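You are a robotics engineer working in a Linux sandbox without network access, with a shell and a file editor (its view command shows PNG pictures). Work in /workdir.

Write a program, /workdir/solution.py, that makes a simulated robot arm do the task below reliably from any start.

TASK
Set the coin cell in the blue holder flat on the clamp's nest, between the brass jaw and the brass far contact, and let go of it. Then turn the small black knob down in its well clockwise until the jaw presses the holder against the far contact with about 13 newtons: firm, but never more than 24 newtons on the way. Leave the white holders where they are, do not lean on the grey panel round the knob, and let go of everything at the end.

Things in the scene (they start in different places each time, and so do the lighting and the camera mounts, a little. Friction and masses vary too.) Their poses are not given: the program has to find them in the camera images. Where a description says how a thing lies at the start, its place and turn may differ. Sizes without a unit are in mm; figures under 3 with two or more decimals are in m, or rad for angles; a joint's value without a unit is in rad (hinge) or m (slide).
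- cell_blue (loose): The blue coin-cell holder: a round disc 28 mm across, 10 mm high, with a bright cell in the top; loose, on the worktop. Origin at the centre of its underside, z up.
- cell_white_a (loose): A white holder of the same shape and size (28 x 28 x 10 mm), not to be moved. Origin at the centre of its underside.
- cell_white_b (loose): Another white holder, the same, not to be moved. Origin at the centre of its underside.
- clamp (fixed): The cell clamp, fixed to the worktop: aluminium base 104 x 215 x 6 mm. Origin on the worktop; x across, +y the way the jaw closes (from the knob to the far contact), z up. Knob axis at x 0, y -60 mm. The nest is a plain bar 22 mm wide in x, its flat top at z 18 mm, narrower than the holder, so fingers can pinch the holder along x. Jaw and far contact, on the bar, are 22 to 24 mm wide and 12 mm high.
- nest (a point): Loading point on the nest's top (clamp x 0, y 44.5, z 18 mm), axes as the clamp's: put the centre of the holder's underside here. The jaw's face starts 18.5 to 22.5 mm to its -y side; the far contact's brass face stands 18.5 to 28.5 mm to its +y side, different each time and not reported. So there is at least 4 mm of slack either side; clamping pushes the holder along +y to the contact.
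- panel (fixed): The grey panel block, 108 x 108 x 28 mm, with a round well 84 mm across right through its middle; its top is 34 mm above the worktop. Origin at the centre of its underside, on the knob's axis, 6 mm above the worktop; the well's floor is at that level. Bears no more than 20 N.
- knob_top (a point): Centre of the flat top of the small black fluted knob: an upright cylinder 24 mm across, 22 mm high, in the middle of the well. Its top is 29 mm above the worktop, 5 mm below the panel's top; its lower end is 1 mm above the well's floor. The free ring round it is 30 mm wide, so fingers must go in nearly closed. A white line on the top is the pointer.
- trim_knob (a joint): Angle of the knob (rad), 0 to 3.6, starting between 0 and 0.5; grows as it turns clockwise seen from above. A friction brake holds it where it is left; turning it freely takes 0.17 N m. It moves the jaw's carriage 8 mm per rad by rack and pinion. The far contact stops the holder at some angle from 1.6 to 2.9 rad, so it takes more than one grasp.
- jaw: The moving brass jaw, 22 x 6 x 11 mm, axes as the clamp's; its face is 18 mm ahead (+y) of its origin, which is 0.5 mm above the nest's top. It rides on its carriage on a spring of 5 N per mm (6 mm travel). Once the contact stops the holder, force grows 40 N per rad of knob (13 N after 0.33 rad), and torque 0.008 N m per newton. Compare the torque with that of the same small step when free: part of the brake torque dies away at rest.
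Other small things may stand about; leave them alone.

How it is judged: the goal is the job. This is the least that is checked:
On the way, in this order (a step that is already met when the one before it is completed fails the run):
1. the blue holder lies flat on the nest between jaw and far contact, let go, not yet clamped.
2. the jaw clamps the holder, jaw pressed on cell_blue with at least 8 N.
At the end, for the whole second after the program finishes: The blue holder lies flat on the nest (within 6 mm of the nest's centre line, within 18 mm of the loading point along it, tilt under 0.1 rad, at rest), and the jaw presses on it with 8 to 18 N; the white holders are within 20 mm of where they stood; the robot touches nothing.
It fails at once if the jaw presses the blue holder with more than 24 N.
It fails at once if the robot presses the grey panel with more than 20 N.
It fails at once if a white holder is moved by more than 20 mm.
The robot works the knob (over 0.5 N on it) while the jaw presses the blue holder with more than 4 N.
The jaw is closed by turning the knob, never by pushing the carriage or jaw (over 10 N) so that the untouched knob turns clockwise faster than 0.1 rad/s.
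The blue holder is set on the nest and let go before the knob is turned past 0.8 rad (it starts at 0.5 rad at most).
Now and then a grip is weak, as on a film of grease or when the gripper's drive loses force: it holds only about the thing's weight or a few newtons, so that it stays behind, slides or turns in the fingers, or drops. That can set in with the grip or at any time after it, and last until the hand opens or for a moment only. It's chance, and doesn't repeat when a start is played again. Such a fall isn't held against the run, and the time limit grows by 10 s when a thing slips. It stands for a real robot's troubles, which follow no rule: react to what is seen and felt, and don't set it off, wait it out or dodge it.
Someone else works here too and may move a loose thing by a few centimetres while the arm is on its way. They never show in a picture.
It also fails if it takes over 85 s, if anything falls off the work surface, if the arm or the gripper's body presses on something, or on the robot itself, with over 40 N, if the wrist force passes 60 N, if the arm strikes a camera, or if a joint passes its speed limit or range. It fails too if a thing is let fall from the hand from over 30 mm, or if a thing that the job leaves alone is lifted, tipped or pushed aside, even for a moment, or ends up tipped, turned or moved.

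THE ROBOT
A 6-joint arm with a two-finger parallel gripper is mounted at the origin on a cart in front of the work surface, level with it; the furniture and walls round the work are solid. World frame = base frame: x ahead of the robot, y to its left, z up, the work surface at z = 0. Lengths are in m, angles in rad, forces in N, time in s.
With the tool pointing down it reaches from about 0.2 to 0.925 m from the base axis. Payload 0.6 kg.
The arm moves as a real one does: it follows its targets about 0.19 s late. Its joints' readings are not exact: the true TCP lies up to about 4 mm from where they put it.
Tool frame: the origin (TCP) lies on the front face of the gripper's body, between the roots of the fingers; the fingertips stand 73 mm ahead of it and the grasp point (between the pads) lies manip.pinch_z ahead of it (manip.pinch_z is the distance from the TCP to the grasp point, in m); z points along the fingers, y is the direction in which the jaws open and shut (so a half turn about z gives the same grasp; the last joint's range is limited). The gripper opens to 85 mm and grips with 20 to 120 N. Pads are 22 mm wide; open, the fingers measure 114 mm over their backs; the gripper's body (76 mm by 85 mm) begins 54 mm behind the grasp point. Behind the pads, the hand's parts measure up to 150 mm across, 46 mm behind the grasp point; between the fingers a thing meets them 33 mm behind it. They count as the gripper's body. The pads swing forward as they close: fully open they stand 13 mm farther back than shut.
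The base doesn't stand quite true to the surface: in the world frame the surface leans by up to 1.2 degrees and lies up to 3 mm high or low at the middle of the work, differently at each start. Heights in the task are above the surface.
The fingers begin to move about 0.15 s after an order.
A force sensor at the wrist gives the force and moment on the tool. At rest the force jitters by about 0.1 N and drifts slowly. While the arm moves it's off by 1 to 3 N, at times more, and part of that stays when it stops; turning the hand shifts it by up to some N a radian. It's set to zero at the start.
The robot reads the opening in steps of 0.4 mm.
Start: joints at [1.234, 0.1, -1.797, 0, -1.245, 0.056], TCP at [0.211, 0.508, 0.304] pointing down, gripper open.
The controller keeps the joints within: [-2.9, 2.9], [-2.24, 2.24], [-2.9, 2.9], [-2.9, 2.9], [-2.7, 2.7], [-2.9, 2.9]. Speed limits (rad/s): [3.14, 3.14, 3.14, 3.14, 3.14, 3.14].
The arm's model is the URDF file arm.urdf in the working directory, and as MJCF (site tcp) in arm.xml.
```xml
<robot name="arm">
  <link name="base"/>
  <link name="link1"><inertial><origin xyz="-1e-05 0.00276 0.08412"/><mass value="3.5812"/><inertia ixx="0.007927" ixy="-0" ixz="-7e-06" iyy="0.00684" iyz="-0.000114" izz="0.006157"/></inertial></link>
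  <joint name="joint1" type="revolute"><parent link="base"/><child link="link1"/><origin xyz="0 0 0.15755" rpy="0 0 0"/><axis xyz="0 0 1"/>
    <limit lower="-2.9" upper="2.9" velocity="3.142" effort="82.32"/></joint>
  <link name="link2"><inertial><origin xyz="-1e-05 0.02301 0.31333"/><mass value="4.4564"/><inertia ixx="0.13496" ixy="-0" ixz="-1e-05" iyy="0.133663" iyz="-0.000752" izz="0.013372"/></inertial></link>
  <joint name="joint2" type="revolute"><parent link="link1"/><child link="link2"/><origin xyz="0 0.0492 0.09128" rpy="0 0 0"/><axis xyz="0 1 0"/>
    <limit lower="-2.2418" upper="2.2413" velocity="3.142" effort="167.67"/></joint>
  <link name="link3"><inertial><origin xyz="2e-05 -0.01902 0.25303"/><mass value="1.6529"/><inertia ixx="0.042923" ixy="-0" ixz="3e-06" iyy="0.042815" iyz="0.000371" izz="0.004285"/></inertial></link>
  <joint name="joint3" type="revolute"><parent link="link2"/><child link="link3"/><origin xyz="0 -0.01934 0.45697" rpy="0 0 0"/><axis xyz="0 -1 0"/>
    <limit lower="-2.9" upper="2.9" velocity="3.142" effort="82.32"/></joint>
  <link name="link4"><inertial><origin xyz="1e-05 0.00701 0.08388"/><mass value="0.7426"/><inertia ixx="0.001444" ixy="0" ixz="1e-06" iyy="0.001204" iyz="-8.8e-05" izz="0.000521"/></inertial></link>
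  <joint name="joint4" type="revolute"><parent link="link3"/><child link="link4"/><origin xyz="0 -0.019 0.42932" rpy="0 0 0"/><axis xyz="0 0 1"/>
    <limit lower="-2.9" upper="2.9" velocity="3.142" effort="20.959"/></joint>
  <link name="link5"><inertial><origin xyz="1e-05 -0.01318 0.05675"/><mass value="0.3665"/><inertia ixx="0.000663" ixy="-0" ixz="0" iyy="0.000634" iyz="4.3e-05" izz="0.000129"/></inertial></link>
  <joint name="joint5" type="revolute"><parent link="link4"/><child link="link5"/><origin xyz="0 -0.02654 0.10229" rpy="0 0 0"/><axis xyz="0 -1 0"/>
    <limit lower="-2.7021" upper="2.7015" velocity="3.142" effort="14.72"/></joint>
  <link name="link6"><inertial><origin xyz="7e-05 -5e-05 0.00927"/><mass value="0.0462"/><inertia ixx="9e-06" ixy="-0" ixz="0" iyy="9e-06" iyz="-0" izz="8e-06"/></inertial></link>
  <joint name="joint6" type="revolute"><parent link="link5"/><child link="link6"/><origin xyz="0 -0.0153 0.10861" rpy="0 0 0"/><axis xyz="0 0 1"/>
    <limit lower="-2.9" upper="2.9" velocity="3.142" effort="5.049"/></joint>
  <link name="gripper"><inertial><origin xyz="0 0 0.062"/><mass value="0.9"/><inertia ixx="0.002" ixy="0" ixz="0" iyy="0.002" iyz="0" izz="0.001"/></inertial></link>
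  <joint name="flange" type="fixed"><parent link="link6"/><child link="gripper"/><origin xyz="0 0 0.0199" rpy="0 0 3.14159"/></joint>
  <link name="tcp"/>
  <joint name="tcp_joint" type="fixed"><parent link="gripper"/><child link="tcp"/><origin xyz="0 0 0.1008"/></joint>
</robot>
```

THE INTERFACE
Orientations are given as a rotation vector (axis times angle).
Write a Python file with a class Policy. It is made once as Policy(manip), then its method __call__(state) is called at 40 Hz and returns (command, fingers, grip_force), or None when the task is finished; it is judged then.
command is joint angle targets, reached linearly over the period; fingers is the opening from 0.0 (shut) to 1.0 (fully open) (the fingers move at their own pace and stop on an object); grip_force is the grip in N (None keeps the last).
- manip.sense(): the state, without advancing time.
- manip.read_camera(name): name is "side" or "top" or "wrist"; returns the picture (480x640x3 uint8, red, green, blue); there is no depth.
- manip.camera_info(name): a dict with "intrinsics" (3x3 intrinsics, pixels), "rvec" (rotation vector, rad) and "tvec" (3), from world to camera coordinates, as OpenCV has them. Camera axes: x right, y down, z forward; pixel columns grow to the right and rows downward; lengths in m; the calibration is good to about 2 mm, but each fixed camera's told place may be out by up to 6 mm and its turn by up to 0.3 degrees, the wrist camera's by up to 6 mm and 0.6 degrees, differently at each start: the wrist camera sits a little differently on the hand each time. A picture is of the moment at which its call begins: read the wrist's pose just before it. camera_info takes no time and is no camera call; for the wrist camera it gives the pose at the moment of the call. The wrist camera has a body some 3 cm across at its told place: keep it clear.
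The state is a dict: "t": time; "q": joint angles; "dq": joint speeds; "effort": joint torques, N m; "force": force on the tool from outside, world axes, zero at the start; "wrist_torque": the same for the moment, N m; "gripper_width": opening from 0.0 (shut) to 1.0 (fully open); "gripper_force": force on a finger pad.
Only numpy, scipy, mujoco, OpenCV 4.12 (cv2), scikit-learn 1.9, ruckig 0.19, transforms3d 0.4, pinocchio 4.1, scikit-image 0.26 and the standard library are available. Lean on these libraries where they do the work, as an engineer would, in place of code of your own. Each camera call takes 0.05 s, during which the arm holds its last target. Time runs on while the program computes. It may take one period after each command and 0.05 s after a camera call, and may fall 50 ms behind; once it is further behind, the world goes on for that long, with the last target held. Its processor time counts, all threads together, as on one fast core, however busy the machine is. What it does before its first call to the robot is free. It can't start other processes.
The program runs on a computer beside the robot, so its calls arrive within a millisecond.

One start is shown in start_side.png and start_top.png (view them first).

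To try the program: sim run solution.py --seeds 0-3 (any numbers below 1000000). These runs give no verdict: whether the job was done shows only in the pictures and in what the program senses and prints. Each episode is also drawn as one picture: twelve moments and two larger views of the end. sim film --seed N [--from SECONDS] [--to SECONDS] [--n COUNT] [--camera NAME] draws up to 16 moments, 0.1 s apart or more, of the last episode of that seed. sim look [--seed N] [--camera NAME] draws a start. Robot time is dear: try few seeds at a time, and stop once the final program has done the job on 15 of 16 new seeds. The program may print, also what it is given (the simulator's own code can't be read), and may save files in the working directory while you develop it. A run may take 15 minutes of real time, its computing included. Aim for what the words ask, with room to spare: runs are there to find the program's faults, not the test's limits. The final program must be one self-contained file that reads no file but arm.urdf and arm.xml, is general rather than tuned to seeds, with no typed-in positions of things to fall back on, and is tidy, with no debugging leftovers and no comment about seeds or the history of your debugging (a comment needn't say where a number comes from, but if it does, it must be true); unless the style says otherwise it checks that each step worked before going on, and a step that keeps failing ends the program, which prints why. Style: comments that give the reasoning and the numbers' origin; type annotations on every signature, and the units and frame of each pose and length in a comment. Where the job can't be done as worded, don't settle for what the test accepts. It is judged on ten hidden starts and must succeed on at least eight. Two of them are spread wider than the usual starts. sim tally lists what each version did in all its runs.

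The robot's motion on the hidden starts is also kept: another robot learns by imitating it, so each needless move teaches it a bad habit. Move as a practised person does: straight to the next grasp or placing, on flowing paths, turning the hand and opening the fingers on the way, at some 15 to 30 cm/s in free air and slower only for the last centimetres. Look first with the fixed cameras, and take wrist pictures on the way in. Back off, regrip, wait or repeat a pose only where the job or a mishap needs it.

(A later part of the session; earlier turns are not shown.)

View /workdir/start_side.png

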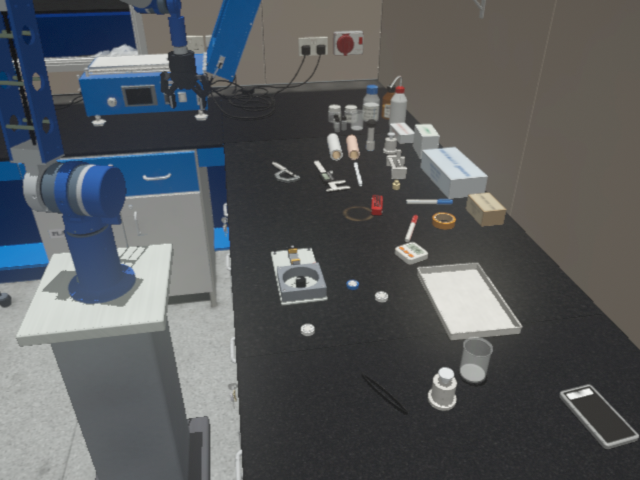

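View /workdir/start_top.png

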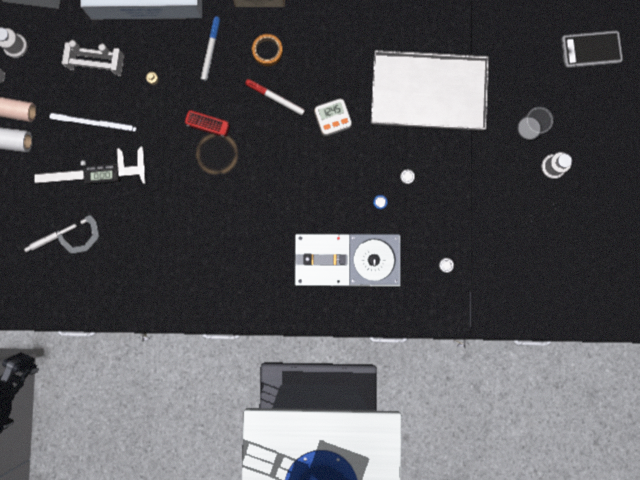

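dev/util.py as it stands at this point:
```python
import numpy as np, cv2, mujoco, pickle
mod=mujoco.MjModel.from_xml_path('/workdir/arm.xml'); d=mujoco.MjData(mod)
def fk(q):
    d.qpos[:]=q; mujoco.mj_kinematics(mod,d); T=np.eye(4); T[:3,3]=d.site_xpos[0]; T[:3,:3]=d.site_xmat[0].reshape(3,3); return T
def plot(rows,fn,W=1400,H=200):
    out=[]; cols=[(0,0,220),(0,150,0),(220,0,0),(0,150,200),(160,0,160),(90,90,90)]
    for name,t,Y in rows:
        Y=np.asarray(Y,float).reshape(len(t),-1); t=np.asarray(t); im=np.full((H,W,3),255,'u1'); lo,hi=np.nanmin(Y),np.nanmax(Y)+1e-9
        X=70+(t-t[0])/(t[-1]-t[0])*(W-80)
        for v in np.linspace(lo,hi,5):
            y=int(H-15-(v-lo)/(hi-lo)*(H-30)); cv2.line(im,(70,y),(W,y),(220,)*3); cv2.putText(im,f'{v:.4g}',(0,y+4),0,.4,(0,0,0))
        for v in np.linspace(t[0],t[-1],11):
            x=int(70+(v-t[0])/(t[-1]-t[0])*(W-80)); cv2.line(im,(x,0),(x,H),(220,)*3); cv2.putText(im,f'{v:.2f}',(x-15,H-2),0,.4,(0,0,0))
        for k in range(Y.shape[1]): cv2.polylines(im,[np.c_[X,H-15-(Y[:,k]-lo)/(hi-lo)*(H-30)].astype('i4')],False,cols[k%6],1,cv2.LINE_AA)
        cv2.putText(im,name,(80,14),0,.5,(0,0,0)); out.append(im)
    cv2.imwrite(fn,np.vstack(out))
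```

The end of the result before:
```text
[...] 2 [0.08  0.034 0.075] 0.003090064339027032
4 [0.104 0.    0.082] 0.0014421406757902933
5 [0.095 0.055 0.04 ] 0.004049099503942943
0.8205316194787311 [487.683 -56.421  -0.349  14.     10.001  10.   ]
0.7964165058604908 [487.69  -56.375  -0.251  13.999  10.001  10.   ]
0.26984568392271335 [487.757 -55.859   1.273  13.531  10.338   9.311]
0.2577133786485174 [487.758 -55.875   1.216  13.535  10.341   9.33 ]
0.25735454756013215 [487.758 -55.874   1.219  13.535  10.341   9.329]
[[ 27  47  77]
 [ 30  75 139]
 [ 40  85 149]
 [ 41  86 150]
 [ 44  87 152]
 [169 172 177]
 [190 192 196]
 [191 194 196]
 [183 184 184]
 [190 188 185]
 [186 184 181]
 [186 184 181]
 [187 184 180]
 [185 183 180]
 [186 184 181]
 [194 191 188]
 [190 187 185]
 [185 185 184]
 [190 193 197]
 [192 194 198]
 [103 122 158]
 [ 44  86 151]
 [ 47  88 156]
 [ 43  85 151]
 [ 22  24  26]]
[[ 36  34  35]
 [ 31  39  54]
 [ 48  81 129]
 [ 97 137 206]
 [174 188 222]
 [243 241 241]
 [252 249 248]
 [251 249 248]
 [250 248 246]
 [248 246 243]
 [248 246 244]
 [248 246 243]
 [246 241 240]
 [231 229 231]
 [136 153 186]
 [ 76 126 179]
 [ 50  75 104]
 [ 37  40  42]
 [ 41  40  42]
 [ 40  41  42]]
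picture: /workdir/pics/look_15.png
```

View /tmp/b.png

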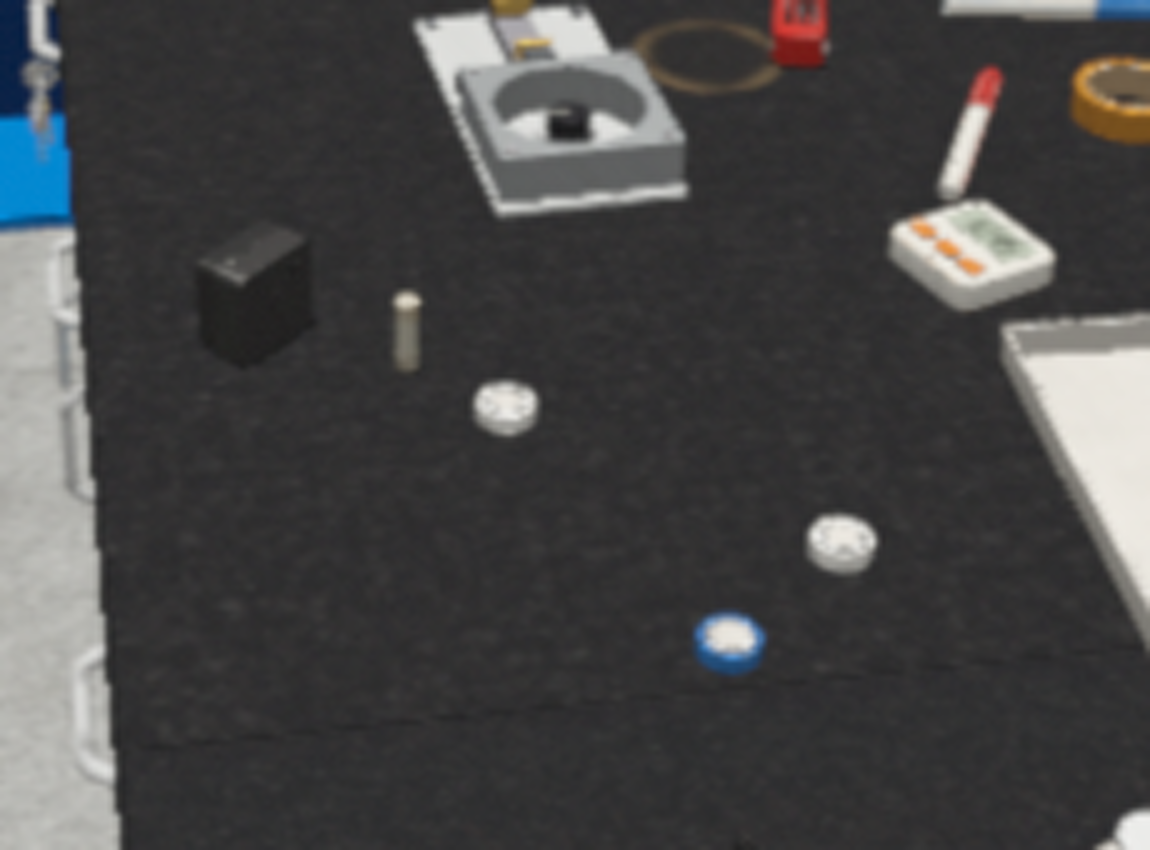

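```bash
cd /workdir; cat > solution.py <<'E'
"""Load the blue coin-cell holder into the clamp and tighten the jaw to about 13 N.

The top camera gives rough places.  On the way in, the wrist camera finds its own
mount from the finger pads and then fits the outlines of the holder and the clamp.
The knob is turned in one grasp: the far contact's place says where the jaw will meet
the holder, the wrist torque says where it did, and the pointer checks the result.

Units are m, rad, N and s unless said otherwise.  A "pose" is a 4x4 matrix that takes a
thing's own coordinates to the frame named.  A "hand pose" is (x, y, z, yaw) of the TCP
in the world frame with the fingers pointing down; yaw is the heading of the tool's x.
"""
from collections.abc import Callable, Generator
from dataclasses import dataclass
from typing import Any

import cv2
import mujoco
import numpy as np
import ruckig
from scipy.ndimage import map_coordinates
from scipy.spatial.transform import Rotation

Array = np.ndarray
Projector = Callable[[Array], Array]  # model points (m) -> pixels
Outline = Callable[[Projector], Array]  # -> N x 2 x 3 edge pieces (m, model frame)
Steps = Generator[None, None, Any]  # a piece of the job; it yields once per period

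PERIOD = 0.025
TRIES = 4  # attempts at a step before the program gives up

# The clamp, in its own frame (m).  From the task, except where marked "seen": those were
# measured in wrist pictures.
NEST = np.array([0.0, 0.0445, 0.018])
KNOB_TOP = np.array([0.0, -0.060, 0.029])
BASE_BOX = ((-0.0518, 0.0518), (-0.1149, 0.0999), (0.0, 0.006))  # seen
PANEL_BOX = ((-0.0502, 0.0502), (-0.1102, -0.0098), (0.006, 0.0345))  # seen
WELL_RADIUS = 0.0422  # seen
CONTACT_TOP = 0.030
CONTACT_THICKNESS = 0.003  # seen: from the brass face to the black block behind it
JAW_FACE_AT_ZERO = 0.022  # y of the jaw's face at knob angle 0: nest y less 22.5 mm
JAW_PER_RAD = 0.008
FORCE_PER_RAD = 40.0  # N per rad of knob once the holder is stopped
TORQUE_PER_N = 0.008  # N m on the knob per N on the holder
GOAL_FORCE = 13.0

# The holder, in its own frame (m).
HOLDER_DIAMETER = 0.028
HOLDER_HEIGHT = 0.010
BLUE_RADIUS = 0.01354  # seen: the blue outline, a little inside the true one
CELL_RADIUS, CELL_HEIGHT = 0.01034, 0.0093  # seen: the bright cell's edge

# The hand, in the tool frame (m).
OPEN = 0.48  # 41 mm: 6 mm spare each side of the holder, and the fingers fit the well
TIP = 0.0725  # fingertips ahead of the TCP when shut on the holder or the knob
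PAD_X, PAD_INNER, PAD_OUTER, PAD_END = 0.011, 0.02235, 0.02755, 0.0680  # seen at OPEN


class GiveUp(Exception):
    """A step has failed for good; the text says why."""


# ----------------------------------------------------------------------------- geometry

def make_pose(shift: Array, rotvec: Array | tuple = (0.0, 0.0, 0.0)) -> Array:
    """Pose from a shift (m) and a rotation vector (rad)."""
    pose = np.eye(4)
    pose[:3, :3] = Rotation.from_rotvec(np.array(rotvec, float).ravel()).as_matrix()
    pose[:3, 3] = np.ravel(shift)
    return pose


def apply(pose: Array, points: Array) -> Array:
    """Points (..., 3; m) of a thing's own frame, in the frame its pose is given in."""
    return points @ pose[:3, :3].T + pose[:3, 3]


def heading(pose: Array) -> float:
    """Direction (rad) of a pose's x axis in the xy plane."""
    return float(np.arctan2(pose[1, 0], pose[0, 0]))


def wrap(angle: float | Array) -> float | Array:
    """The same angle within -pi..pi."""
    return (angle + np.pi) % (2 * np.pi) - np.pi


def grid(xs: Array, ys: Array, z: float) -> Array:
    """Level grid of points (m): rows follow ys, columns follow xs."""
    x, y = np.meshgrid(xs, ys)
    return np.dstack([x, y, np.full_like(x, z)])


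def circle(radius: float, z: float, centre: Array | tuple = (0.0, 0.0)) -> Array:
    """Points (m) on a level circle."""
    a = np.linspace(0, 2 * np.pi, 48, endpoint=False)
    return np.c_[centre[0] + radius * np.cos(a), centre[1] + radius * np.sin(a), np.full(48, z)]


def corners(box: tuple) -> Array:
    """The corners (m) of a box given as its ranges in x, y and z."""
    return np.array([(x, y, z) for x in box[0] for y in box[1] for z in box[2]])


def within(box: tuple, points: Array, margin: float = 0.0) -> Array:
    """Which points (m) lie over a box's footprint, widened by margin (m)."""
    (x0, x1), (y0, y1) = box[:2]
    x, y = points[..., 0], points[..., 1]
    return (x > x0 - margin) & (x < x1 + margin) & (y > y0 - margin) & (y < y1 + margin)


def clamp_relief(points: Array) -> Array:
    """Height (m) of the clamp's top under points given in the clamp's frame."""
    x, y = points[..., 0], points[..., 1]
    from_knob = np.hypot(x, y - KNOB_TOP[1])
    on_bar = within(BASE_BOX, points) & (abs(x) < 0.012) & (y > PANEL_BOX[1][1])
    in_nest = abs(y - NEST[1]) < 0.0185
    return np.select(
        [from_knob < 0.012, from_knob < WELL_RADIUS, within(PANEL_BOX, points),
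         on_bar & in_nest, on_bar, within(BASE_BOX, points)],
        [KNOB_TOP[2], 0.006, 0.034, NEST[2], CONTACT_TOP, 0.006], 0.0)


# ------------------------------------------------------------------------------- vision

@dataclass
class Picture:
    """A camera picture with what is needed to measure in it."""
    rgb: Array
    intrinsics: Array  # pixels
    camera: Array  # the camera's pose in the world frame

    def grey(self) -> Array:
        return cv2.cvtColor(self.rgb, cv2.COLOR_RGB2GRAY).astype(np.float32)

    def excess(self, first: int, second: int) -> Array:
        """How far one colour channel exceeds another; zero on white, grey and black."""
        return cv2.subtract(self.rgb[..., first], self.rgb[..., second]).astype(np.float32)

    def project(self, points: Array) -> Array:
        """Pixels of world points (m)."""
        seen = apply(np.linalg.inv(self.camera), points) @ self.intrinsics.T
        return seen[..., :2] / np.maximum(seen[..., 2:], 1e-3)

    def ray(self, pixel: Array) -> Array:
        """World direction through a pixel, scaled to unit depth."""
        return self.camera[:3, :3] @ np.linalg.solve(self.intrinsics, [*pixel, 1.0])

    def sample(self, channel: Array, points: Array) -> Array:
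        """A channel's values at a grid of world points (m); zero outside the picture."""
        return cv2.remap(channel, self.project(points).astype(np.float32), None, cv2.INTER_LINEAR)


def silhouette(vertices: Array, project: Projector) -> Array:
    """Edge pieces, some 6 pixels long, round a convex solid that is brighter than its
    surroundings.  (A piece runs with the brighter side on its right in the picture.)"""
    pixels = project(vertices)
    hull = cv2.convexHull(pixels.astype(np.float32), returnPoints=False).ravel()
    pieces = []
    for a, b in zip(hull, np.roll(hull, -1)):
        count = int(np.clip(np.linalg.norm(pixels[b] - pixels[a]) / 6, 1, 60))
        stops = vertices[a] + np.arange(count + 1)[:, None] / count * (vertices[b] - vertices[a])
        pieces.append(np.stack([stops[:-1], stops[1:]], axis=1))
    return np.concatenate(pieces)


def depth_inside(pieces: Array, other: Array, project: Projector) -> Array:
    """How far (pixels) each piece lies inside another silhouette; negative outside."""
    polygon = project(other[:, 0]).astype(np.float32)
    return np.array([cv2.pointPolygonTest(polygon, tuple(p), True)
                     for p in project(pieces.mean(axis=1))])


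def clamp_outline(project: Projector) -> Array:
    """The clamp against the dark worktop, and as much of the well's floor as shows."""
    base, panel = (silhouette(corners(box), project) for box in (BASE_BOX, PANEL_BOX))
    floor, rim = (silhouette(circle(WELL_RADIUS, z, KNOB_TOP), project) for z in PANEL_BOX[2])
    return np.concatenate([base[depth_inside(base, panel, project) < -1],
                           panel[depth_inside(panel, base, project) < -1],
                           floor[depth_inside(floor, rim, project) > 0],
                           rim[depth_inside(rim, floor, project) > 0]])


def holder_outline(project: Projector) -> Array:
    """The holder's blue ring, outside and inside, so that blur does not bias its size."""
    body = np.vstack([circle(BLUE_RADIUS, 0.0), circle(BLUE_RADIUS, HOLDER_HEIGHT)])
    cell = silhouette(circle(CELL_RADIUS, CELL_HEIGHT), project)
    return np.concatenate([silhouette(body, project), cell[:, ::-1]])


def pad_edges() -> Array:
    """Edge pieces (m, tool frame) of the pads' grey sides, which face the wrist camera."""
    root = PAD_END - 0.030
    pieces = []
    for left, right in ((-PAD_OUTER, -PAD_INNER), (PAD_INNER, PAD_OUTER)):
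        for a, b in (((left, root), (left, PAD_END - 0.002)),
                     ((left + 0.001, PAD_END), (right - 0.001, PAD_END)),
                     ((right, PAD_END - 0.002), (right, root))):
            stops = np.linspace((PAD_X, *a), (PAD_X, *b), 11)
            pieces.append(np.stack([stops[:-1], stops[1:]], axis=1))
    return np.concatenate(pieces)


def find_edges(channel: Array, pixels: Array, normals: Array, reach: int) -> Array:
    """Offset (pixels) along each normal to the dark-to-bright step; NaN if there is none."""
    along = np.arange(-reach - 3, reach + 3.1, 0.5)
    spots = pixels[:, None] + along[:, None] * normals[:, None]
    values = map_coordinates(channel, [spots[..., 1], spots[..., 0]], order=1, cval=np.nan)
    # Steps are ranked as ratios, so an outline in shade counts as much as one in light.
    level = np.log(values + 20)
    step = np.nan_to_num(level[:, 8:-4] - level[:, 4:-8])
    offsets, rows = along[6:-6], np.arange(len(pixels))
    if reach > 8:
        # A long search meets other edges too: keep to the shift that suits most of them.
        shifts = grid(*[np.arange(-reach, reach + 1, 1.5)] * 2, 0.0)[..., :2].reshape(-1, 2)
        column = np.rint((shifts @ normals.T + reach) * 2).astype(int).clip(0, len(offsets) - 1)
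        shift = shifts[step.clip(0, 0.6)[rows, column].sum(axis=1).argmax()]
        step = step * (abs(offsets - (normals @ shift)[:, None]) < 5)
    best = step.argmax(axis=1)
    near = best[:, None] + np.arange(1, 11)
    weight = np.nan_to_num(np.diff(values, axis=1))[rows[:, None], near].clip(0) ** 2 + 1e-9
    offset = (weight * (along[near] + 0.25)).sum(axis=1) / weight.sum(axis=1)
    return np.where(step[rows, best] > 0.2, offset, np.nan)


def fit_outline(picture: Picture, channel: Array, outline: Outline, guess: Array,
                doubt: tuple, reaches: tuple) -> tuple[Array, Array]:
    """Move a model from its guessed world pose until its outline lies on the picture's.

    doubt is the guess's standard error along (m) and about (rad) the model's axes;
    reaches are the search lengths (pixels), pass by pass.  Returns the world pose and, for
    each edge piece in view, whether the picture confirms it.
    """
    change, stiffness = np.zeros(6), np.diag(1 / np.square(doubt))
    pose, confirmed = guess, np.zeros(0, bool)
    for reach in reaches:
        pieces = outline(lambda points: picture.project(apply(pose, points)))
        ends = picture.project(apply(pose, pieces))
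        in_view = ((ends > 0) & (ends < channel.shape[::-1])).all(axis=(1, 2))
        if in_view.sum() < 30:
            return guess, np.zeros(1, bool)
        ends, points = ends[in_view], pieces[in_view].mean(axis=1)
        normals = (ends[:, 1] - ends[:, 0]) @ [[0, 1], [-1, 0]]
        normals /= np.linalg.norm(normals, axis=1, keepdims=True) + 1e-9

        def across(model_pose: Array) -> Array:
            return (picture.project(apply(model_pose, points)) * normals).sum(axis=1)

        start = across(pose)
        offsets = find_edges(channel, picture.project(apply(pose, points)), normals, reach)
        found, goal = np.isfinite(offsets), start + np.nan_to_num(offsets)
        slope = np.stack([across(pose @ make_pose(d[:3], d[3:])) - start
                          for d in 1e-5 * np.eye(6)], axis=1) / 1e-5
        # Gauss-Newton; the Cauchy weights narrow to shed shadows and covered stretches.
        for width in np.geomspace(reach, max(0.6, reach / 10), 4):
            error = goal - across(pose)
            weighted = slope.T * (found / (1 + (error / width) ** 2))
            change += np.linalg.solve(weighted @ slope + stiffness, weighted @ error - stiffness @ change)
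            pose = guess @ make_pose(change[:3], change[3:])
        confirmed = found & (abs(goal - across(pose)) < 1.0)
    return pose, confirmed


def find_clamp(top: Picture) -> Array | None:
    """The clamp's world pose from the top camera, by matching a drawing of it."""
    pitch = 0.004
    table = grid(np.arange(0.15, 0.95, pitch), np.arange(-0.6, 0.6, pitch), 0.015)
    plan = top.sample(cv2.blur(top.grey(), (2, 2)), table)
    patch = grid(*[np.arange(-32, 33) * pitch] * 2, 0.0)
    best, guess = 0.0, np.eye(4)
    for yaw in np.radians(np.arange(0, 360, 10)):
        relief = clamp_relief(apply(make_pose(np.zeros(3), (0, 0, -yaw)), patch))
        # The worktop and knob are dark, bare aluminium is bright, the rest is grey.
        drawing = np.select([np.isin(relief, (0.0, KNOB_TOP[2])), relief == 0.006], [0.0, 1.0], 0.6)
        match = cv2.matchTemplate(plan, drawing.astype(np.float32), cv2.TM_CCOEFF_NORMED)
        _, score, _, (column, row) = cv2.minMaxLoc(match)
        if score > best:
            best, guess = score, make_pose(table[row + 32, column + 32] * (1, 1, 0), (0, 0, yaw))
    pose, confirmed = fit_outline(top, top.grey(), clamp_outline, guess,
                                  (0.01, 0.01, 1e-4, 1e-4, 1e-4, 0.1), (6, 3, 2))
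    return pose if confirmed.mean() > 0.5 else None


def find_blue_ring(picture: Picture, clamp: Array) -> Array | None:
    """Rough world position (m) of the holder's underside: a blue patch of the right size
    with a bright middle, within reach.  clamp is the clamp's world pose."""
    blue, grey = picture.excess(2, 0), picture.grey()
    mask = ((blue > 25) & (blue > 0.3 * picture.rgb[..., 2])).astype(np.uint8)
    mask = cv2.morphologyEx(mask, cv2.MORPH_CLOSE, np.ones((3, 3), np.uint8))
    eye, candidates = picture.camera[:3, 3], []
    for contour in cv2.findContours(mask, cv2.RETR_EXTERNAL, cv2.CHAIN_APPROX_NONE)[0]:
        centre, radius = cv2.minEnclosingCircle(contour)
        if radius < 4 or cv2.contourArea(cv2.convexHull(contour)) < 0.5 * np.pi * radius ** 2:
            continue
        ray = picture.ray(centre)
        depth = (clamp[2, 3] + HOLDER_HEIGHT / 2 - eye[2]) / ray[2]
        support = float(clamp_relief(apply(np.linalg.inv(clamp), eye + depth * ray)))
        depth += support / ray[2]
        place = eye + depth * ray - (0, 0, HOLDER_HEIGHT / 2)
        size = 2 * radius * depth / picture.intrinsics[0, 0] / HOLDER_DIAMETER
        middle = cv2.getRectSubPix(grey, (int(radius / 2) + 1,) * 2, centre).max()
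        ring = np.median(grey[contour[:, 0, 1], contour[:, 0, 0]])
        if 0.75 < size < 1.5 and 0.25 < np.hypot(*place[:2]) < 0.85 and middle > 1.5 * ring:
            candidates.append((abs(size - 1), tuple(place)))
    return np.array(min(candidates)[1]) if candidates else None


def fit_holder(wrist: Picture, guess: Array) -> Array | None:
    """World position (m) of the holder's underside, refined in a wrist picture."""
    pose, confirmed = fit_outline(wrist, wrist.excess(2, 0), holder_outline, make_pose(guess),
                                  (0.01, 0.01, 0.02, 1e-4, 1e-4, 1e-4), (12, 5, 3))
    return pose[:3, 3] if confirmed.mean() > 0.5 else None


def find_contact(wrist: Picture, clamp: Array) -> float | None:
    """y (m, clamp frame) of the far contact's face.  It is taken from the line where the
    brass meets the black block, which looks the same from every side."""
    ys = np.arange(0.060, 0.082, 0.0001)
    strip = apply(clamp, grid(np.linspace(-0.007, 0.007, 15), ys, CONTACT_TOP))
    pixels = wrist.project(strip)
    if not ((pixels > 0) & (pixels < (640, 300))).all():  # the hand covers the rows below
        return None
    brass = wrist.sample(wrist.excess(0, 2), strip).mean(axis=1)
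    last = np.flatnonzero(brass > brass.max() / 2).max(initial=0)
    face = float(ys[last] - CONTACT_THICKNESS)
    return face if brass.max() > 30 and 0.0175 < face - NEST[1] < 0.0295 else None


def find_pointer(wrist: Picture, clamp: Array) -> float | None:
    """The knob's angle (rad).  At zero its white line points along the clamp's -x."""
    angles = np.arange(-0.5, 4.2, 0.01)
    spokes = np.c_[-np.cos(angles), np.sin(angles), np.zeros_like(angles)]
    points = KNOB_TOP + spokes[:, None] * np.linspace(0.005, 0.009, 9)[:, None]
    light = wrist.sample(wrist.grey(), apply(clamp, points)).mean(axis=1)
    peak, black = light.argmax(), np.median(light)
    if light[peak] < 2 * black + 10:
        return None
    weight = (light - (light[peak] + black) / 2).clip(0) * (abs(angles - angles[peak]) < 0.4)
    return float(weight @ angles / weight.sum())


def find_clutter(picture: Picture, clamp: Array, holder: Array) -> tuple[Array, Array]:
    """World points (m) of the things near the holder and the clamp: the white holders,
    which are low, and everything else, which is taken to be tall."""
    pitch = 0.002
    low_corner = np.minimum(holder, clamp[:3, 3]) - 0.12
    high_corner = np.maximum(holder, clamp[:3, 3]) + 0.12
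    points = grid(*(np.arange(low_corner[i], high_corner[i], pitch) for i in (0, 1)),
                  clamp[2, 3] + HOLDER_HEIGHT)
    plan = picture.sample(picture.grey(), points)
    worktop = np.median(plan[plan > 0])
    taken = ((plan > 1.4 * worktop + 8) & (np.linalg.norm(points - holder, axis=2) > 0.022)
             & ~within(BASE_BOX, apply(np.linalg.inv(clamp), points), 0.008))
    count, labels, stats, _ = cv2.connectedComponentsWithStats(taken.astype(np.uint8))
    spans = stats[:, 2:4] * pitch
    white = (abs(spans - HOLDER_DIAMETER - pitch) < 0.006).all(axis=1)
    speck = stats[:, cv2.CC_STAT_AREA] < 8
    return points[taken & white[labels]], points[taken & ~(white | speck)[labels]]


# ------------------------------------------------------------------------------- motion

class Kinematics:
    """Forward and inverse kinematics of the arm's model."""

    def __init__(self) -> None:
        self.model = mujoco.MjModel.from_xml_path("arm.xml")
        self.data = mujoco.MjData(self.model)

    def tool(self, q: Array) -> Array:
        """The tool's world pose at joint angles q."""
        self.data.qpos[:] = q
        mujoco.mj_kinematics(self.model, self.data)
        pose = np.eye(4)
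        pose[:3, :3], pose[:3, 3] = self.data.site_xmat[0].reshape(3, 3), self.data.site_xpos[0]
        return pose

    def joints(self, hand: Array, near: Array) -> Array:
        """Joint angles for a hand pose, by Newton steps from nearby angles."""
        c, s = np.cos(hand[3]), np.sin(hand[3])
        wanted = np.array([[c, s, 0], [s, -c, 0], [0, 0, -1]])
        q, jacobian = near.copy(), np.zeros((6, 6))
        for _ in range(3):
            pose = self.tool(q)
            mujoco.mj_comPos(self.model, self.data)
            mujoco.mj_jacSite(self.model, self.data, jacobian[:3], jacobian[3:], 0)
            turn = cv2.Rodrigues(wanted @ pose[:3, :3].T)[0].ravel()
            q += np.linalg.solve(jacobian, np.r_[hand[:3] - pose[:3, 3], turn])
        return q


class Path:
    """The hand's path as a sum of straight, jerk-limited strokes.  Strokes may overlap in
    time, which rounds the corners and blends in corrections without a stop."""

    def __init__(self, hand: Array) -> None:
        self.goal = hand.copy()  # hand pose at which the strokes end
        self.end = 0.0  # time at which they end
        self.strokes: list[tuple[float, Array, ruckig.Trajectory]] = []

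    def add(self, goal: Array, now: float, speed: float) -> float:
        """Start a stroke that takes the path's end to a hand pose; returns its duration."""
        delta = goal - self.goal
        # A turn counts as travel on a 0.2 m lever: 1.5 rad/s at full speed.
        length = max(np.linalg.norm(delta[:3]), 0.2 * abs(delta[3]), 1e-4)
        limits, profile = ruckig.InputParameter(1), ruckig.Trajectory(1)
        limits.current_position, limits.target_position = [0.0], [1.0]
        limits.max_velocity = [speed / length]
        limits.max_acceleration, limits.max_jerk = [0.9 / length], [6.0 / length]
        ruckig.Ruckig(1).calculate(limits, profile)
        self.strokes.append((now, delta, profile))
        self.goal, self.end = goal.copy(), max(self.end, now + profile.duration)
        return profile.duration

    def target(self, now: float) -> Array:
        """Hand pose to command.  It leads by 0.08 s, which takes out the slowest part of
        the arm's measured lag, so that the hand does not creep at the end of a stroke."""
        self.strokes = [s for s in self.strokes if now < s[0] + s[2].duration]
        hand = self.goal.copy()
        for start, delta, profile in self.strokes:
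            (done,), (rate,), _ = profile.at_time(now - start)
            hand -= delta * (1 - done - 0.08 * rate)
        return hand


# ------------------------------------------------------------------------------ the job

class Policy:
    """Runs the job as a generator that is advanced once per control period."""

    def __init__(self, manip: Any) -> None:
        self.manip = manip
        self.arm = Kinematics()
        self.job = self.run()
        self.state: dict = {}
        self.q = np.zeros(6)  # last joint targets
        self.path = Path(np.zeros(4))
        self.fingers, self.grip = 1.0, 30.0
        self.next_look = 0.0  # time from which another wrist picture is due
        self.darkest: Array | None = None  # darkest value of each wrist pixel at OPEN
        self.mount: Array | None = None  # the wrist camera's true pose in the tool frame
        self.clamp = np.eye(4)  # the clamp's world pose
        self.clamp_seen = -np.inf  # time at which the wrist camera last fitted it
        self.holder = np.zeros(3)  # world position (m) of the holder's underside
        self.low = self.tall = np.zeros((0, 3))  # world points (m) of things to keep off
        self.contacts: list[float] = []  # sightings of the far contact's y (m, clamp frame)

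    def __call__(self, state: dict) -> tuple[Array, float, float] | None:
        self.state = state
        try:
            next(self.job)
        except StopIteration:
            return None
        self.q = self.arm.joints(self.path.target(self.manip.sense()["t"] + PERIOD), self.q)
        return self.q, self.fingers, self.grip

    # ---- moving

    @property
    def now(self) -> float:
        return self.state["t"]

    def hand(self) -> Array:
        """The measured hand pose, its yaw counted on from the path's."""
        pose = self.arm.tool(self.state["q"])
        q = self.state["q"]
        return np.r_[pose[:3, 3], q[0] - q[5] + wrap(heading(pose) - q[0] + q[5])]

    def move(self, goal: Array, speed: float = 0.3) -> float:
        """Start a stroke to a hand pose; returns the time at which it will end."""
        return self.now + self.path.add(goal, self.now, speed)

    def rise_to(self, z: float, speed: float = 0.3) -> float:
        """Start a vertical stroke to a world height (m) of the TCP; returns its end time."""
        return self.move(np.r_[self.path.goal[:2], z, self.path.goal[3]], speed)

    def shift_to(self, place: Array, yaw: float | None = None) -> float:
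        """Start a level stroke to a world place (m) and yaw; returns its end time."""
        return self.move(np.r_[place[:2], self.path.goal[2], self.path.goal[3] if yaw is None else yaw])

    def halt(self) -> None:
        """Drop all strokes and hold the hand where it is."""
        self.path = Path(self.hand())

    def wait_until(self, time: float) -> Steps:
        while self.now < time:
            yield

    def off_goal(self) -> float:
        """Level distance (m) from the hand to the end of its path."""
        return float(np.linalg.norm(self.hand()[:2] - self.path.goal[:2]))

    def usable_yaw(self, yaws: Array, place: Array, spare: float = 0.0) -> Array:
        """Which yaws the last joint can give at a world place (m), with spare (rad) left to
        turn clockwise.  With the fingers down that joint stands at bearing less yaw."""
        last = np.arctan2(place[1], place[0]) - yaws
        return (last > -2.75) & (last < 2.75 - spare)

    def nest_yaw(self) -> float:
        """The yaw at which the fingers pinch along the clamp's x and the camera is on the
        far contact's side, unless the last joint cannot reach that."""
        yaws = heading(self.clamp) + np.pi * np.array([0.5, -1.5, -0.5, 1.5])
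        return float(yaws[self.usable_yaw(yaws, self.clamp[:3, 3])][0])

    # ---- looking

    def look(self, name: str) -> Picture:
        """Take a picture; a wrist picture is placed by the mount found from the pads."""
        tool = self.arm.tool(self.manip.sense()["q"])
        info = self.manip.camera_info(name)
        camera = np.linalg.inv(make_pose(info["tvec"], info["rvec"]))
        picture = Picture(self.manip.read_camera(name), np.array(info["intrinsics"]), camera)
        if name == "wrist":
            self.next_look = self.now + 0.2
            if self.mount is None:
                self.find_mount(Picture(picture.rgb, picture.intrinsics, np.linalg.inv(tool) @ camera))
            if self.mount is not None:
                picture.camera = tool @ self.mount
        return picture

    def find_mount(self, picture: Picture) -> None:
        """Find the wrist camera on the hand from the pads; picture.camera is its told pose
        in the tool frame.  Keeping each pixel's darkest value removes bright backgrounds."""
        if abs(self.state["gripper_width"] - OPEN) > 0.01:
            return
        grey = picture.grey()
        self.darkest = grey if self.darkest is None else np.minimum(self.darkest, grey)
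        told = picture.camera
        edges = apply(np.linalg.inv(told), pad_edges())
        pose, confirmed = fit_outline(picture, self.darkest, lambda _: edges, told,
                                      (0.004,) * 3 + (0.004,) * 3, (36, 6, 3, 2))
        if confirmed.size == len(edges) and confirmed.reshape(6, -1).mean(axis=1).min() > 0.75:
            self.mount = told @ np.linalg.inv(pose) @ told

    def see_clamp(self, wrist: Picture) -> bool:
        """Refine the clamp's pose, and note the far contact's place if it is in view."""
        first = np.isinf(self.clamp_seen)
        pose, confirmed = fit_outline(wrist, wrist.grey(), clamp_outline, self.clamp,
                                      (0.005, 0.005, 0.003, 0.005, 0.005, 0.02),
                                      (36, 6, 3) if first else (12, 4, 2))
        if confirmed.sum() < 80 or confirmed.mean() < 0.45:
            return False
        self.clamp, self.clamp_seen = pose, self.now
        contact = find_contact(wrist, pose)
        if contact is not None:
            self.contacts.append(contact)
        return True

    def see_holder(self, wrist: Picture) -> bool:
        """Find the holder, wherever it is in a wrist picture."""
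        rough = find_blue_ring(wrist, self.clamp)
        place = None if rough is None or self.mount is None else fit_holder(wrist, rough)
        if place is not None:
            self.holder = place
        return place is not None

    def survey(self) -> Steps:
        """Find the clamp, the holder and their neighbours with the top camera."""
        for _ in range(TRIES):
            top = self.look("top")
            clamp = find_clamp(top)
            holder = None if clamp is None else find_blue_ring(top, clamp)
            if holder is not None:
                self.clamp, self.holder = clamp, holder
                self.low, self.tall = find_clutter(top, clamp, holder)
                self.state = self.manip.sense()
                return
            yield
        raise GiveUp("the top camera does not show the " + ("clamp" if clamp is None else "blue holder"))

    def search(self, home: Array) -> Steps:
        """Find a lost holder: from here, then from higher up, then with the arm drawn
        towards home (a hand pose), out of the top camera's way."""
        for stage in range(3):
            if self.see_holder(self.look("wrist")):
                return
            for name in ("top", "side"):
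                place = find_blue_ring(self.look(name), self.clamp)
                if place is not None:
                    self.holder = place
                    return
            yield
            if stage < 2:
                yield from self.wait_until((self.shift_to(home) if stage else self.rise_to(home[2])) + 0.1)
        raise GiveUp("no camera shows the blue holder, cell upwards, within reach")

    # ---- the holder

    def room(self, yaw: float) -> float:
        """Clearance (m) between the open hand, down at the holder, and its neighbours."""
        around = self.holder + grid(*[np.arange(-0.07, 0.07, 0.003)] * 2, 0.0).reshape(-1, 3)
        local = apply(np.linalg.inv(self.clamp), around)
        relief = clamp_relief(local)
        fixed = around[(relief > 0) & (relief > local[:, 2] + 0.003)]
        # Half sizes along the tool's x and y: of the fingers, and of the links above them.
        clearances = [0.05]
        for points, half in ((np.vstack([self.low, fixed]), (0.011, 0.035)), (self.tall, (0.02, 0.06))):
            seen = apply(np.linalg.inv(make_pose(self.holder, (0, 0, yaw))), points)[:, :2]
            clearances.append((abs(seen) - half).max(axis=1).min(initial=0.05))
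        return min(clearances)

    def grasp_yaw(self, preferred: float, enough: float) -> float:
        """The yaw nearest to preferred that leaves enough room (m), else the roomiest."""
        yaws = preferred + np.radians(sorted(range(-120, 121, 10), key=abs))
        best, best_room = preferred, -np.inf
        for yaw in yaws[self.usable_yaw(yaws, self.holder)]:
            room = self.room(yaw)
            if room >= enough:
                return float(yaw)
            if room > best_room + 0.001:
                best, best_room = float(yaw), room
        return best

    def reach_holder(self) -> Steps:
        """Bring the open fingers down round the holder, following it with the wrist camera.
        Returns whether they got there."""
        self.fingers = OPEN
        yaw = self.grasp_yaw(self.nest_yaw(), 0.012)
        height = min(self.holder[2] + TIP + 0.12, max(self.hand()[2], self.clamp[2, 3] + TIP + 0.07))
        arrival = self.move(np.r_[self.holder[:2], height, yaw])
        # The camera sees the holder only from nearly above, so the descent comes last.
        while self.now < arrival - 0.45:
            if self.mount is None and self.now > max(self.next_look, arrival - 1.2):
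                self.look("wrist")
            yield
        # Hover with the tips above the tallest neighbours until the holder is in line.
        patience = self.rise_to(min(height, self.clamp[2, 3] + TIP + 0.06), 0.2) + 0.6
        seen, rest_force = -np.inf, None
        while True:
            above = self.hand()[2] - TIP - self.holder[2]
            if self.now >= self.next_look and above > 0.015 and self.see_holder(self.look("wrist")):
                error = np.linalg.norm(self.holder[:2] - self.path.goal[:2])
                if rest_force is not None and error > 0.005:  # moved while the hand came down
                    self.halt()
                    return False
                if error > 0.005:
                    patience = self.now + 1.5
                seen = self.now
                self.shift_to(self.holder)
                if rest_force is not None:
                    self.rise_to(self.holder[2] + TIP + 0.0025, 0.1)
            if rest_force is None:
                if self.now - seen < 0.3 and self.off_goal() < 0.008 and above < 0.1:
                    rest_force = self.state["force"]
                    self.rise_to(self.holder[2] + TIP + 0.0025, 0.12)
                elif self.now > patience:
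                    return False
            elif np.linalg.norm(self.state["force"] - rest_force) > 8:
                self.halt()
                return False
            elif self.now > self.path.end:
                return True
            yield

    def close(self, grip: float) -> Steps:
        """Close the fingers with a grip (N) and wait until they have stopped."""
        self.fingers, self.grip = 0.0, grip
        deadline = self.now + 0.8
        while self.now < deadline and self.state["gripper_force"] < 0.7 * grip:
            yield

    def release(self) -> Steps:
        """Open the fingers and wait until they are well on their way."""
        self.fingers = OPEN
        deadline = self.now + 0.8
        while self.now < deadline and self.state["gripper_width"] < OPEN - 0.08:
            yield

    def holding(self) -> bool:
        """Whether the fingers stand as they do on the holder, where they read 0.30."""
        return 0.2 < self.state["gripper_width"] < 0.38

    def travel_height(self, start: Array, end: Array) -> float:
        """World height (m) at which the tips clear everything between two world places:
        the panel (34 mm) always, and tall neighbours (about 55 mm) if any are near."""
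        line = np.linspace(start[:2], end[:2], 20)
        near = np.linalg.norm(self.tall[:, None, :2] - line, axis=2).min(initial=1.0) < 0.06
        return self.clamp[2, 3] + (0.075 if near else 0.052)

    def carry_to_nest(self) -> Steps:
        """Lift the holder, carry it over and set it down.  Returns whether it arrived."""
        held = self.holder - self.hand()[:3]  # from the TCP to its underside, world axes
        held[:2] = 0.0
        nest = apply(self.clamp, NEST)
        lifted = self.rise_to(self.travel_height(self.holder, nest) - held[2])
        arrival, lowering, rest_force = np.inf, False, 0.0
        while self.holding():
            if np.isinf(arrival) and self.now > lifted - 0.3:
                arrival = self.shift_to(nest, self.nest_yaw())
            gap = self.hand()[2] + held[2] - nest[2]
            if self.now > max(self.next_look, arrival - 0.45) and gap > 0.012:
                wrist = self.look("wrist")
                if self.see_clamp(wrist):
                    nest = apply(self.clamp, NEST)
                    place = fit_holder(wrist, self.hand()[:3] + held)
                    if place is not None and self.off_goal() < 0.02:
                        held = place - self.hand()[:3]
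                    self.shift_to(nest - held, self.nest_yaw())
                    if lowering:
                        self.rise_to(nest[2] - held[2] + 0.002, 0.1)
            if not lowering:
                if self.now - self.clamp_seen < 0.3 and self.off_goal() < 0.006:
                    lowering = True
                    self.rise_to(nest[2] - held[2] + 0.002, 0.1)
                elif self.now > arrival + 2.0:
                    raise GiveUp("the wrist camera cannot make out the clamp")
            elif self.now > self.path.end - 0.1:
                break
            yield
        # Feel for the nest at 10 mm/s: the arm is stiff, some 20 N per mm.
        rest_force = 0.0
        samples = []
        deadline = self.rise_to(nest[2] - held[2] - 0.003, 0.01) + 0.2 if self.holding() else 0.0
        while self.holding() and self.now < deadline:
            samples.append(self.state["force"][2])
            if samples[-1] - np.median(samples) > 2.5:
                break
            yield
        arrived = self.holding()
        self.halt()
        return arrived

    def on_nest(self) -> bool:
        """Whether the holder, as last seen, lies on the nest between jaw and contact."""
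        error = apply(np.linalg.inv(self.clamp), self.holder) - NEST
        return bool(abs(error[0]) < 0.004 and -0.008 < error[1] < 0.015 and abs(error[2]) < 0.0035)

    def load_holder(self) -> Steps:
        """Put the holder on the nest; ends with the open hand rising from it."""
        home = self.hand()
        for attempt in range(TRIES + 1):
            if attempt:
                print(f"{self.now:.1f} s: the holder is not on the nest; looking for it")
                self.fingers = OPEN
                yield from self.wait_until(self.rise_to(self.clamp[2, 3] + TIP + 0.08))
                yield from self.search(home)
                if self.on_nest():
                    return
            if not (yield from self.reach_holder()):
                continue
            yield from self.close(30.0)
            if not self.holding() or not (yield from self.carry_to_nest()):
                continue
            yield from self.release()
            risen = self.rise_to(self.clamp[2, 3] + TIP + 0.05)
            yield from self.wait_until(risen - 0.25)
            wrist = self.look("wrist")
            self.see_clamp(wrist)
            if self.see_holder(wrist) and self.on_nest():
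                return
        raise GiveUp("the holder could not be set on the nest")

    # ---- the knob

    def reach_knob(self) -> Steps:
        """Bring the open fingers down round the knob; returns the knob's angle (rad)."""
        knob = apply(self.clamp, KNOB_TOP)
        arrival = self.shift_to(knob)
        angle, lowering = None, False
        while not lowering or self.now < self.path.end:
            if self.now > max(self.next_look, arrival - 0.25) and self.hand()[2] - TIP > knob[2] - 0.006:
                wrist = self.look("wrist")
                if self.see_clamp(wrist):
                    knob = apply(self.clamp, KNOB_TOP)
                    angle = find_pointer(wrist, self.clamp)
                    self.shift_to(knob)
            if not lowering:
                if angle is not None and self.off_goal() < 0.004:
                    lowering = True
                    self.rise_to(knob[2] - 0.016 + TIP, 0.1)
                elif self.now > arrival + 2.0:
                    raise GiveUp("the wrist camera cannot make out the knob")
            yield
        return angle

    def tighten(self) -> Steps:
        angle = yield from self.reach_knob()
        meet = (np.median(self.contacts) - HOLDER_DIAMETER - JAW_FACE_AT_ZERO) / JAW_PER_RAD
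        print("angle", angle, "meet", meet, np.round(self.contacts, 4))
        yield from self.close(60.0)
        yield from self.wait_until(self.now + 0.5)
        goal = self.path.goal - (0, 0, 0, meet + 0.325 - angle)
        end = self.move(goal, 0.12)
        while self.now < end + 2.0:
            if self.now > self.next_look + 0.6 and (self.now < end - 1.6 or self.now > end + 0.2):
                wrist = self.look("wrist")
                print(self.now, self.see_clamp(wrist), find_pointer(wrist, self.clamp), angle + goal[3] + meet + 0.325 - angle - self.hand()[3])
            self.path.goal[:2] += 1e-4 * PERIOD * self.state["force"][:2]
            yield
        yield from self.release()
        yield from self.wait_until(self.rise_to(self.clamp[2, 3] + TIP + 0.07) + 0.2)
        for k in range(2):
            wrist = self.look("wrist")
            print(self.now, self.see_clamp(wrist), find_pointer(wrist, self.clamp))
            yield from self.wait_until(self.shift_to(apply(self.clamp, np.array([0, -0.03, 0])), self.nest_yaw()) + 0.3)

    def run(self) -> Steps:
        """The whole job."""
        self.q = np.array(self.state["q"])
        self.halt()
        try:
            yield from self.survey()
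            yield from self.load_holder()
            yield from self.tighten()
        except GiveUp as reason:
            print(f"Giving up: {reason}.")
E
cat > dev/wrap.py <<'E'

# ---- dev recorder
import pickle as _pk, time as _tm
_Base=Policy
class _M:
    def __init__(s,m,o): s.m=m; s.o=o; s.pinch_z=m.pinch_z
    def sense(s): return s.m.sense()
    def camera_info(s,n): return s.m.camera_info(n)
    def read_camera(s,n):
        st=s.m.sense(); i=s.m.camera_info(n); im=s.m.read_camera(n); s.o._pics.append(('',n,st,i,im)); return im
class Policy(_Base):
    def __init__(s,m):
        s._log=[]; s._pics=[]; s._est=[]; super().__init__(_M(m,s))
    def see_clamp(s,w):
        r=super().see_clamp(w); s._est.append(('clamp',s.now,len(s._pics)-1,r,s.clamp.copy())); return r
    def see_holder(s,w):
        r=super().see_holder(w); s._est.append(('holder',s.now,len(s._pics)-1,r,s.holder.copy())); return r
    def __call__(s,st):
        err=None
        try: r=super().__call__(st)
        except Exception:
            import traceback; print(traceback.format_exc()); r=None
        if r is None:
            _pk.dump((s._log,s._pics,s._est,dict(mount=s.mount,clamp=s.clamp,contacts=s.contacts,low=s.low,tall=s.tall)),open(f'dev/r_{_tm.time_ns()}.pkl','wb')); print('@',f'{st["t"]:.2f}')
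        else: s._log.append((st,s.path.goal.copy(),r[1],np.array(r[0])))
        return r
E
cat > dev/run.sh <<'E'
#!/bin/bash
# usage: run.sh seed... ; records into dev/runs/<seed>.pkl
cd /workdir; mkdir -p dev/runs; cat solution.py $EXTRA dev/wrap.py > dev/rec.py
for s in "$@"; do rm -f dev/r_*.pkl; sim run dev/rec.py --seeds $s; mv dev/r_*.pkl dev/runs/$s$TAG.pkl; done
E
chmod +x dev/run.sh
cat > dev/t0.py <<'E'
import sys,time,glob; sys.path[:0]=['/workdir','/workdir/dev']
from solution import *; import util,pickle
np.set_printoptions(precision=4,suppress=True)
L,P=pickle.load(open('dev/probe0.pkl','rb'))
def pic(p): return Picture(p[4],p[3]['intrinsics'],np.linalg.inv(make_pose(p[3]['tvec'],p[3]['rvec'])))
top=pic(P[0])
for f in ['start_top.png']+[f'pics/look_{i}.png' for i in range(1,13)]:
    top.rgb=cv2.imread(f)[...,::-1].copy(); t=time.process_time(); c=find_clamp(top); h=find_blue_ring(top,c); lo,ta=find_clutter(top,c,h); print(f,c[:3,3],round(heading(c),2),h,len(lo),len(ta),round(time.process_time()-t,3))
c=find_clamp(pic(P[0])); print(find_blue_ring(pic(P[1]),c))
for k in range(5,17):
    w=pic(P[k]); t=time.process_time(); p,ok=fit_outline(w,w.grey(),clamp_outline,c,(0.005, 0.005, 0.003, 0.005, 0.005, 0.02),(36,6,3)); print(k,p[:3,3],p[:2,2],ok.sum(),ok.mean().round(2),find_contact(w,p),find_pointer(w,p),round(time.process_time()-t,3))
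for k in range(22,28):
    w=pic(P[k]); t=time.process_time(); r=find_blue_ring(w,c); print(k,r,r is not None and fit_holder(w,r),round(time.process_time()-t,3))
E
python dev/t0.py
```

```text
start_top.png [ 0.4756 -0.0323 -0.    ] -0.01 [ 0.5952 -0.1071 -0.    ] 214 16 0.137
pics/look_1.png [0.4875 0.1402 0.    ] -0.34 [ 0.49   -0.0591  0.    ] 0 0 0.11
pics/look_2.png [0.5955 0.1735 0.    ] 0.33 [0.5404 0.0053 0.    ] 0 535 0.11
pics/look_3.png [ 0.5621  0.1269 -0.    ] -0.26 [ 0.4428 -0.1155 -0.    ] 409 699 0.111
pics/look_4.png [ 0.583   0.1952 -0.    ] 0.07 [ 0.5827 -0.2677 -0.    ] 411 278 0.107
pics/look_5.png [0.5788 0.0688 0.    ] -0.26 [ 0.4027 -0.1964  0.    ] 410 2033 0.103
pics/look_6.png [ 0.5917  0.1418 -0.    ] -0.13 [ 0.4909 -0.1048 -0.    ] 461 457 0.108
pics/look_7.png [ 0.5684  0.2045 -0.    ] -0.12 [ 0.6161 -0.1274 -0.    ] 189 435 0.109
pics/look_8.png [0.5182 0.2342 0.    ] -0.17 [ 0.4957 -0.1481  0.    ] 207 447 0.108
pics/look_9.png [ 0.4847  0.0913 -0.    ] 0.23 [ 0.5043 -0.1137 -0.    ] 406 0 0.104
pics/look_10.png [ 0.63    0.0805 -0.    ] 0.18 [ 0.5688 -0.2272 -0.    ] 407 675 0.096
pics/look_11.png [ 0.5308  0.0308 -0.    ] -0.22 [ 0.5369 -0.1553 -0.    ] 194 138 0.094
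pics/look_12.png [0.4221 0.2157 0.    ] -0.34 [ 0.518  -0.1499  0.    ] 420 524 0.096
[ 0.4844 -0.0559  0.    ]
5 [0.4842 0.1396 0.0017] [ 0.0012 -0.0006] 69 0.69 0.06870000000000033 None 0.025
6 [0.4825 0.1405 0.0043] [ 0.0064 -0.0077] 197 0.97 0.06800000000000031 0.34278112665245075 0.074
7 [0.4824 0.1399 0.0048] [ 0.005  -0.0108] 209 1.0 0.06830000000000032 0.34934068559681575 0.098
8 [0.4824 0.1399 0.0048] [ 0.0049 -0.0108] 209 1.0 0.06830000000000032 0.34905825147493974 0.089
9 [0.4834 0.1392 0.0045] [ 0.0063 -0.008 ] 163 0.97 0.06800000000000031 0.280063717128906 0.086
10 [0.4838 0.1389 0.0043] [ 0.0027 -0.0067] 121 0.85 0.06790000000000031 None 0.087
11 [0.4829 0.1392 0.0044] [ 0.0057 -0.0131] 218 0.94 None 0.38394679543759214 0.111
12 [0.4796 0.1416 0.0051] [-0.0011 -0.0139] 224 0.89 None 0.34587811748986563 0.14
13 [0.4796 0.1457 0.0052] [-0.0072 -0.0151] 207 0.88 None 0.38639173047345443 0.129
14 [0.4832 0.1475 0.0046] [-0.0062 -0.0078] 236 0.98 None 0.4325472963242343 0.127
15 [0.4829 0.1392 0.0044] [ 0.0056 -0.0132] 216 0.94 None 0.38353152400459345 0.128
16 [0.4831 0.139  0.0044] [ 0.0066 -0.0131] 230 0.88 None 0.3735659274488205 0.141
22 [ 0.4875 -0.0608  0.    ] [ 0.4876 -0.0601  0.0021] 0.062
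23 [ 0.4879 -0.0613  0.    ] [ 0.488  -0.0605  0.0016] 0.063
24 [ 0.488  -0.0617  0.    ] [ 0.4881 -0.0606  0.0017] 0.064
25 [ 0.488 -0.062  0.   ] [ 0.4882 -0.0607  0.0016] 0.063
26 [ 0.4894 -0.0622  0.    ] [ 0.4895 -0.0614  0.001 ] 0.045
27 [ 0.4858 -0.0871  0.    ] None 0.017
```

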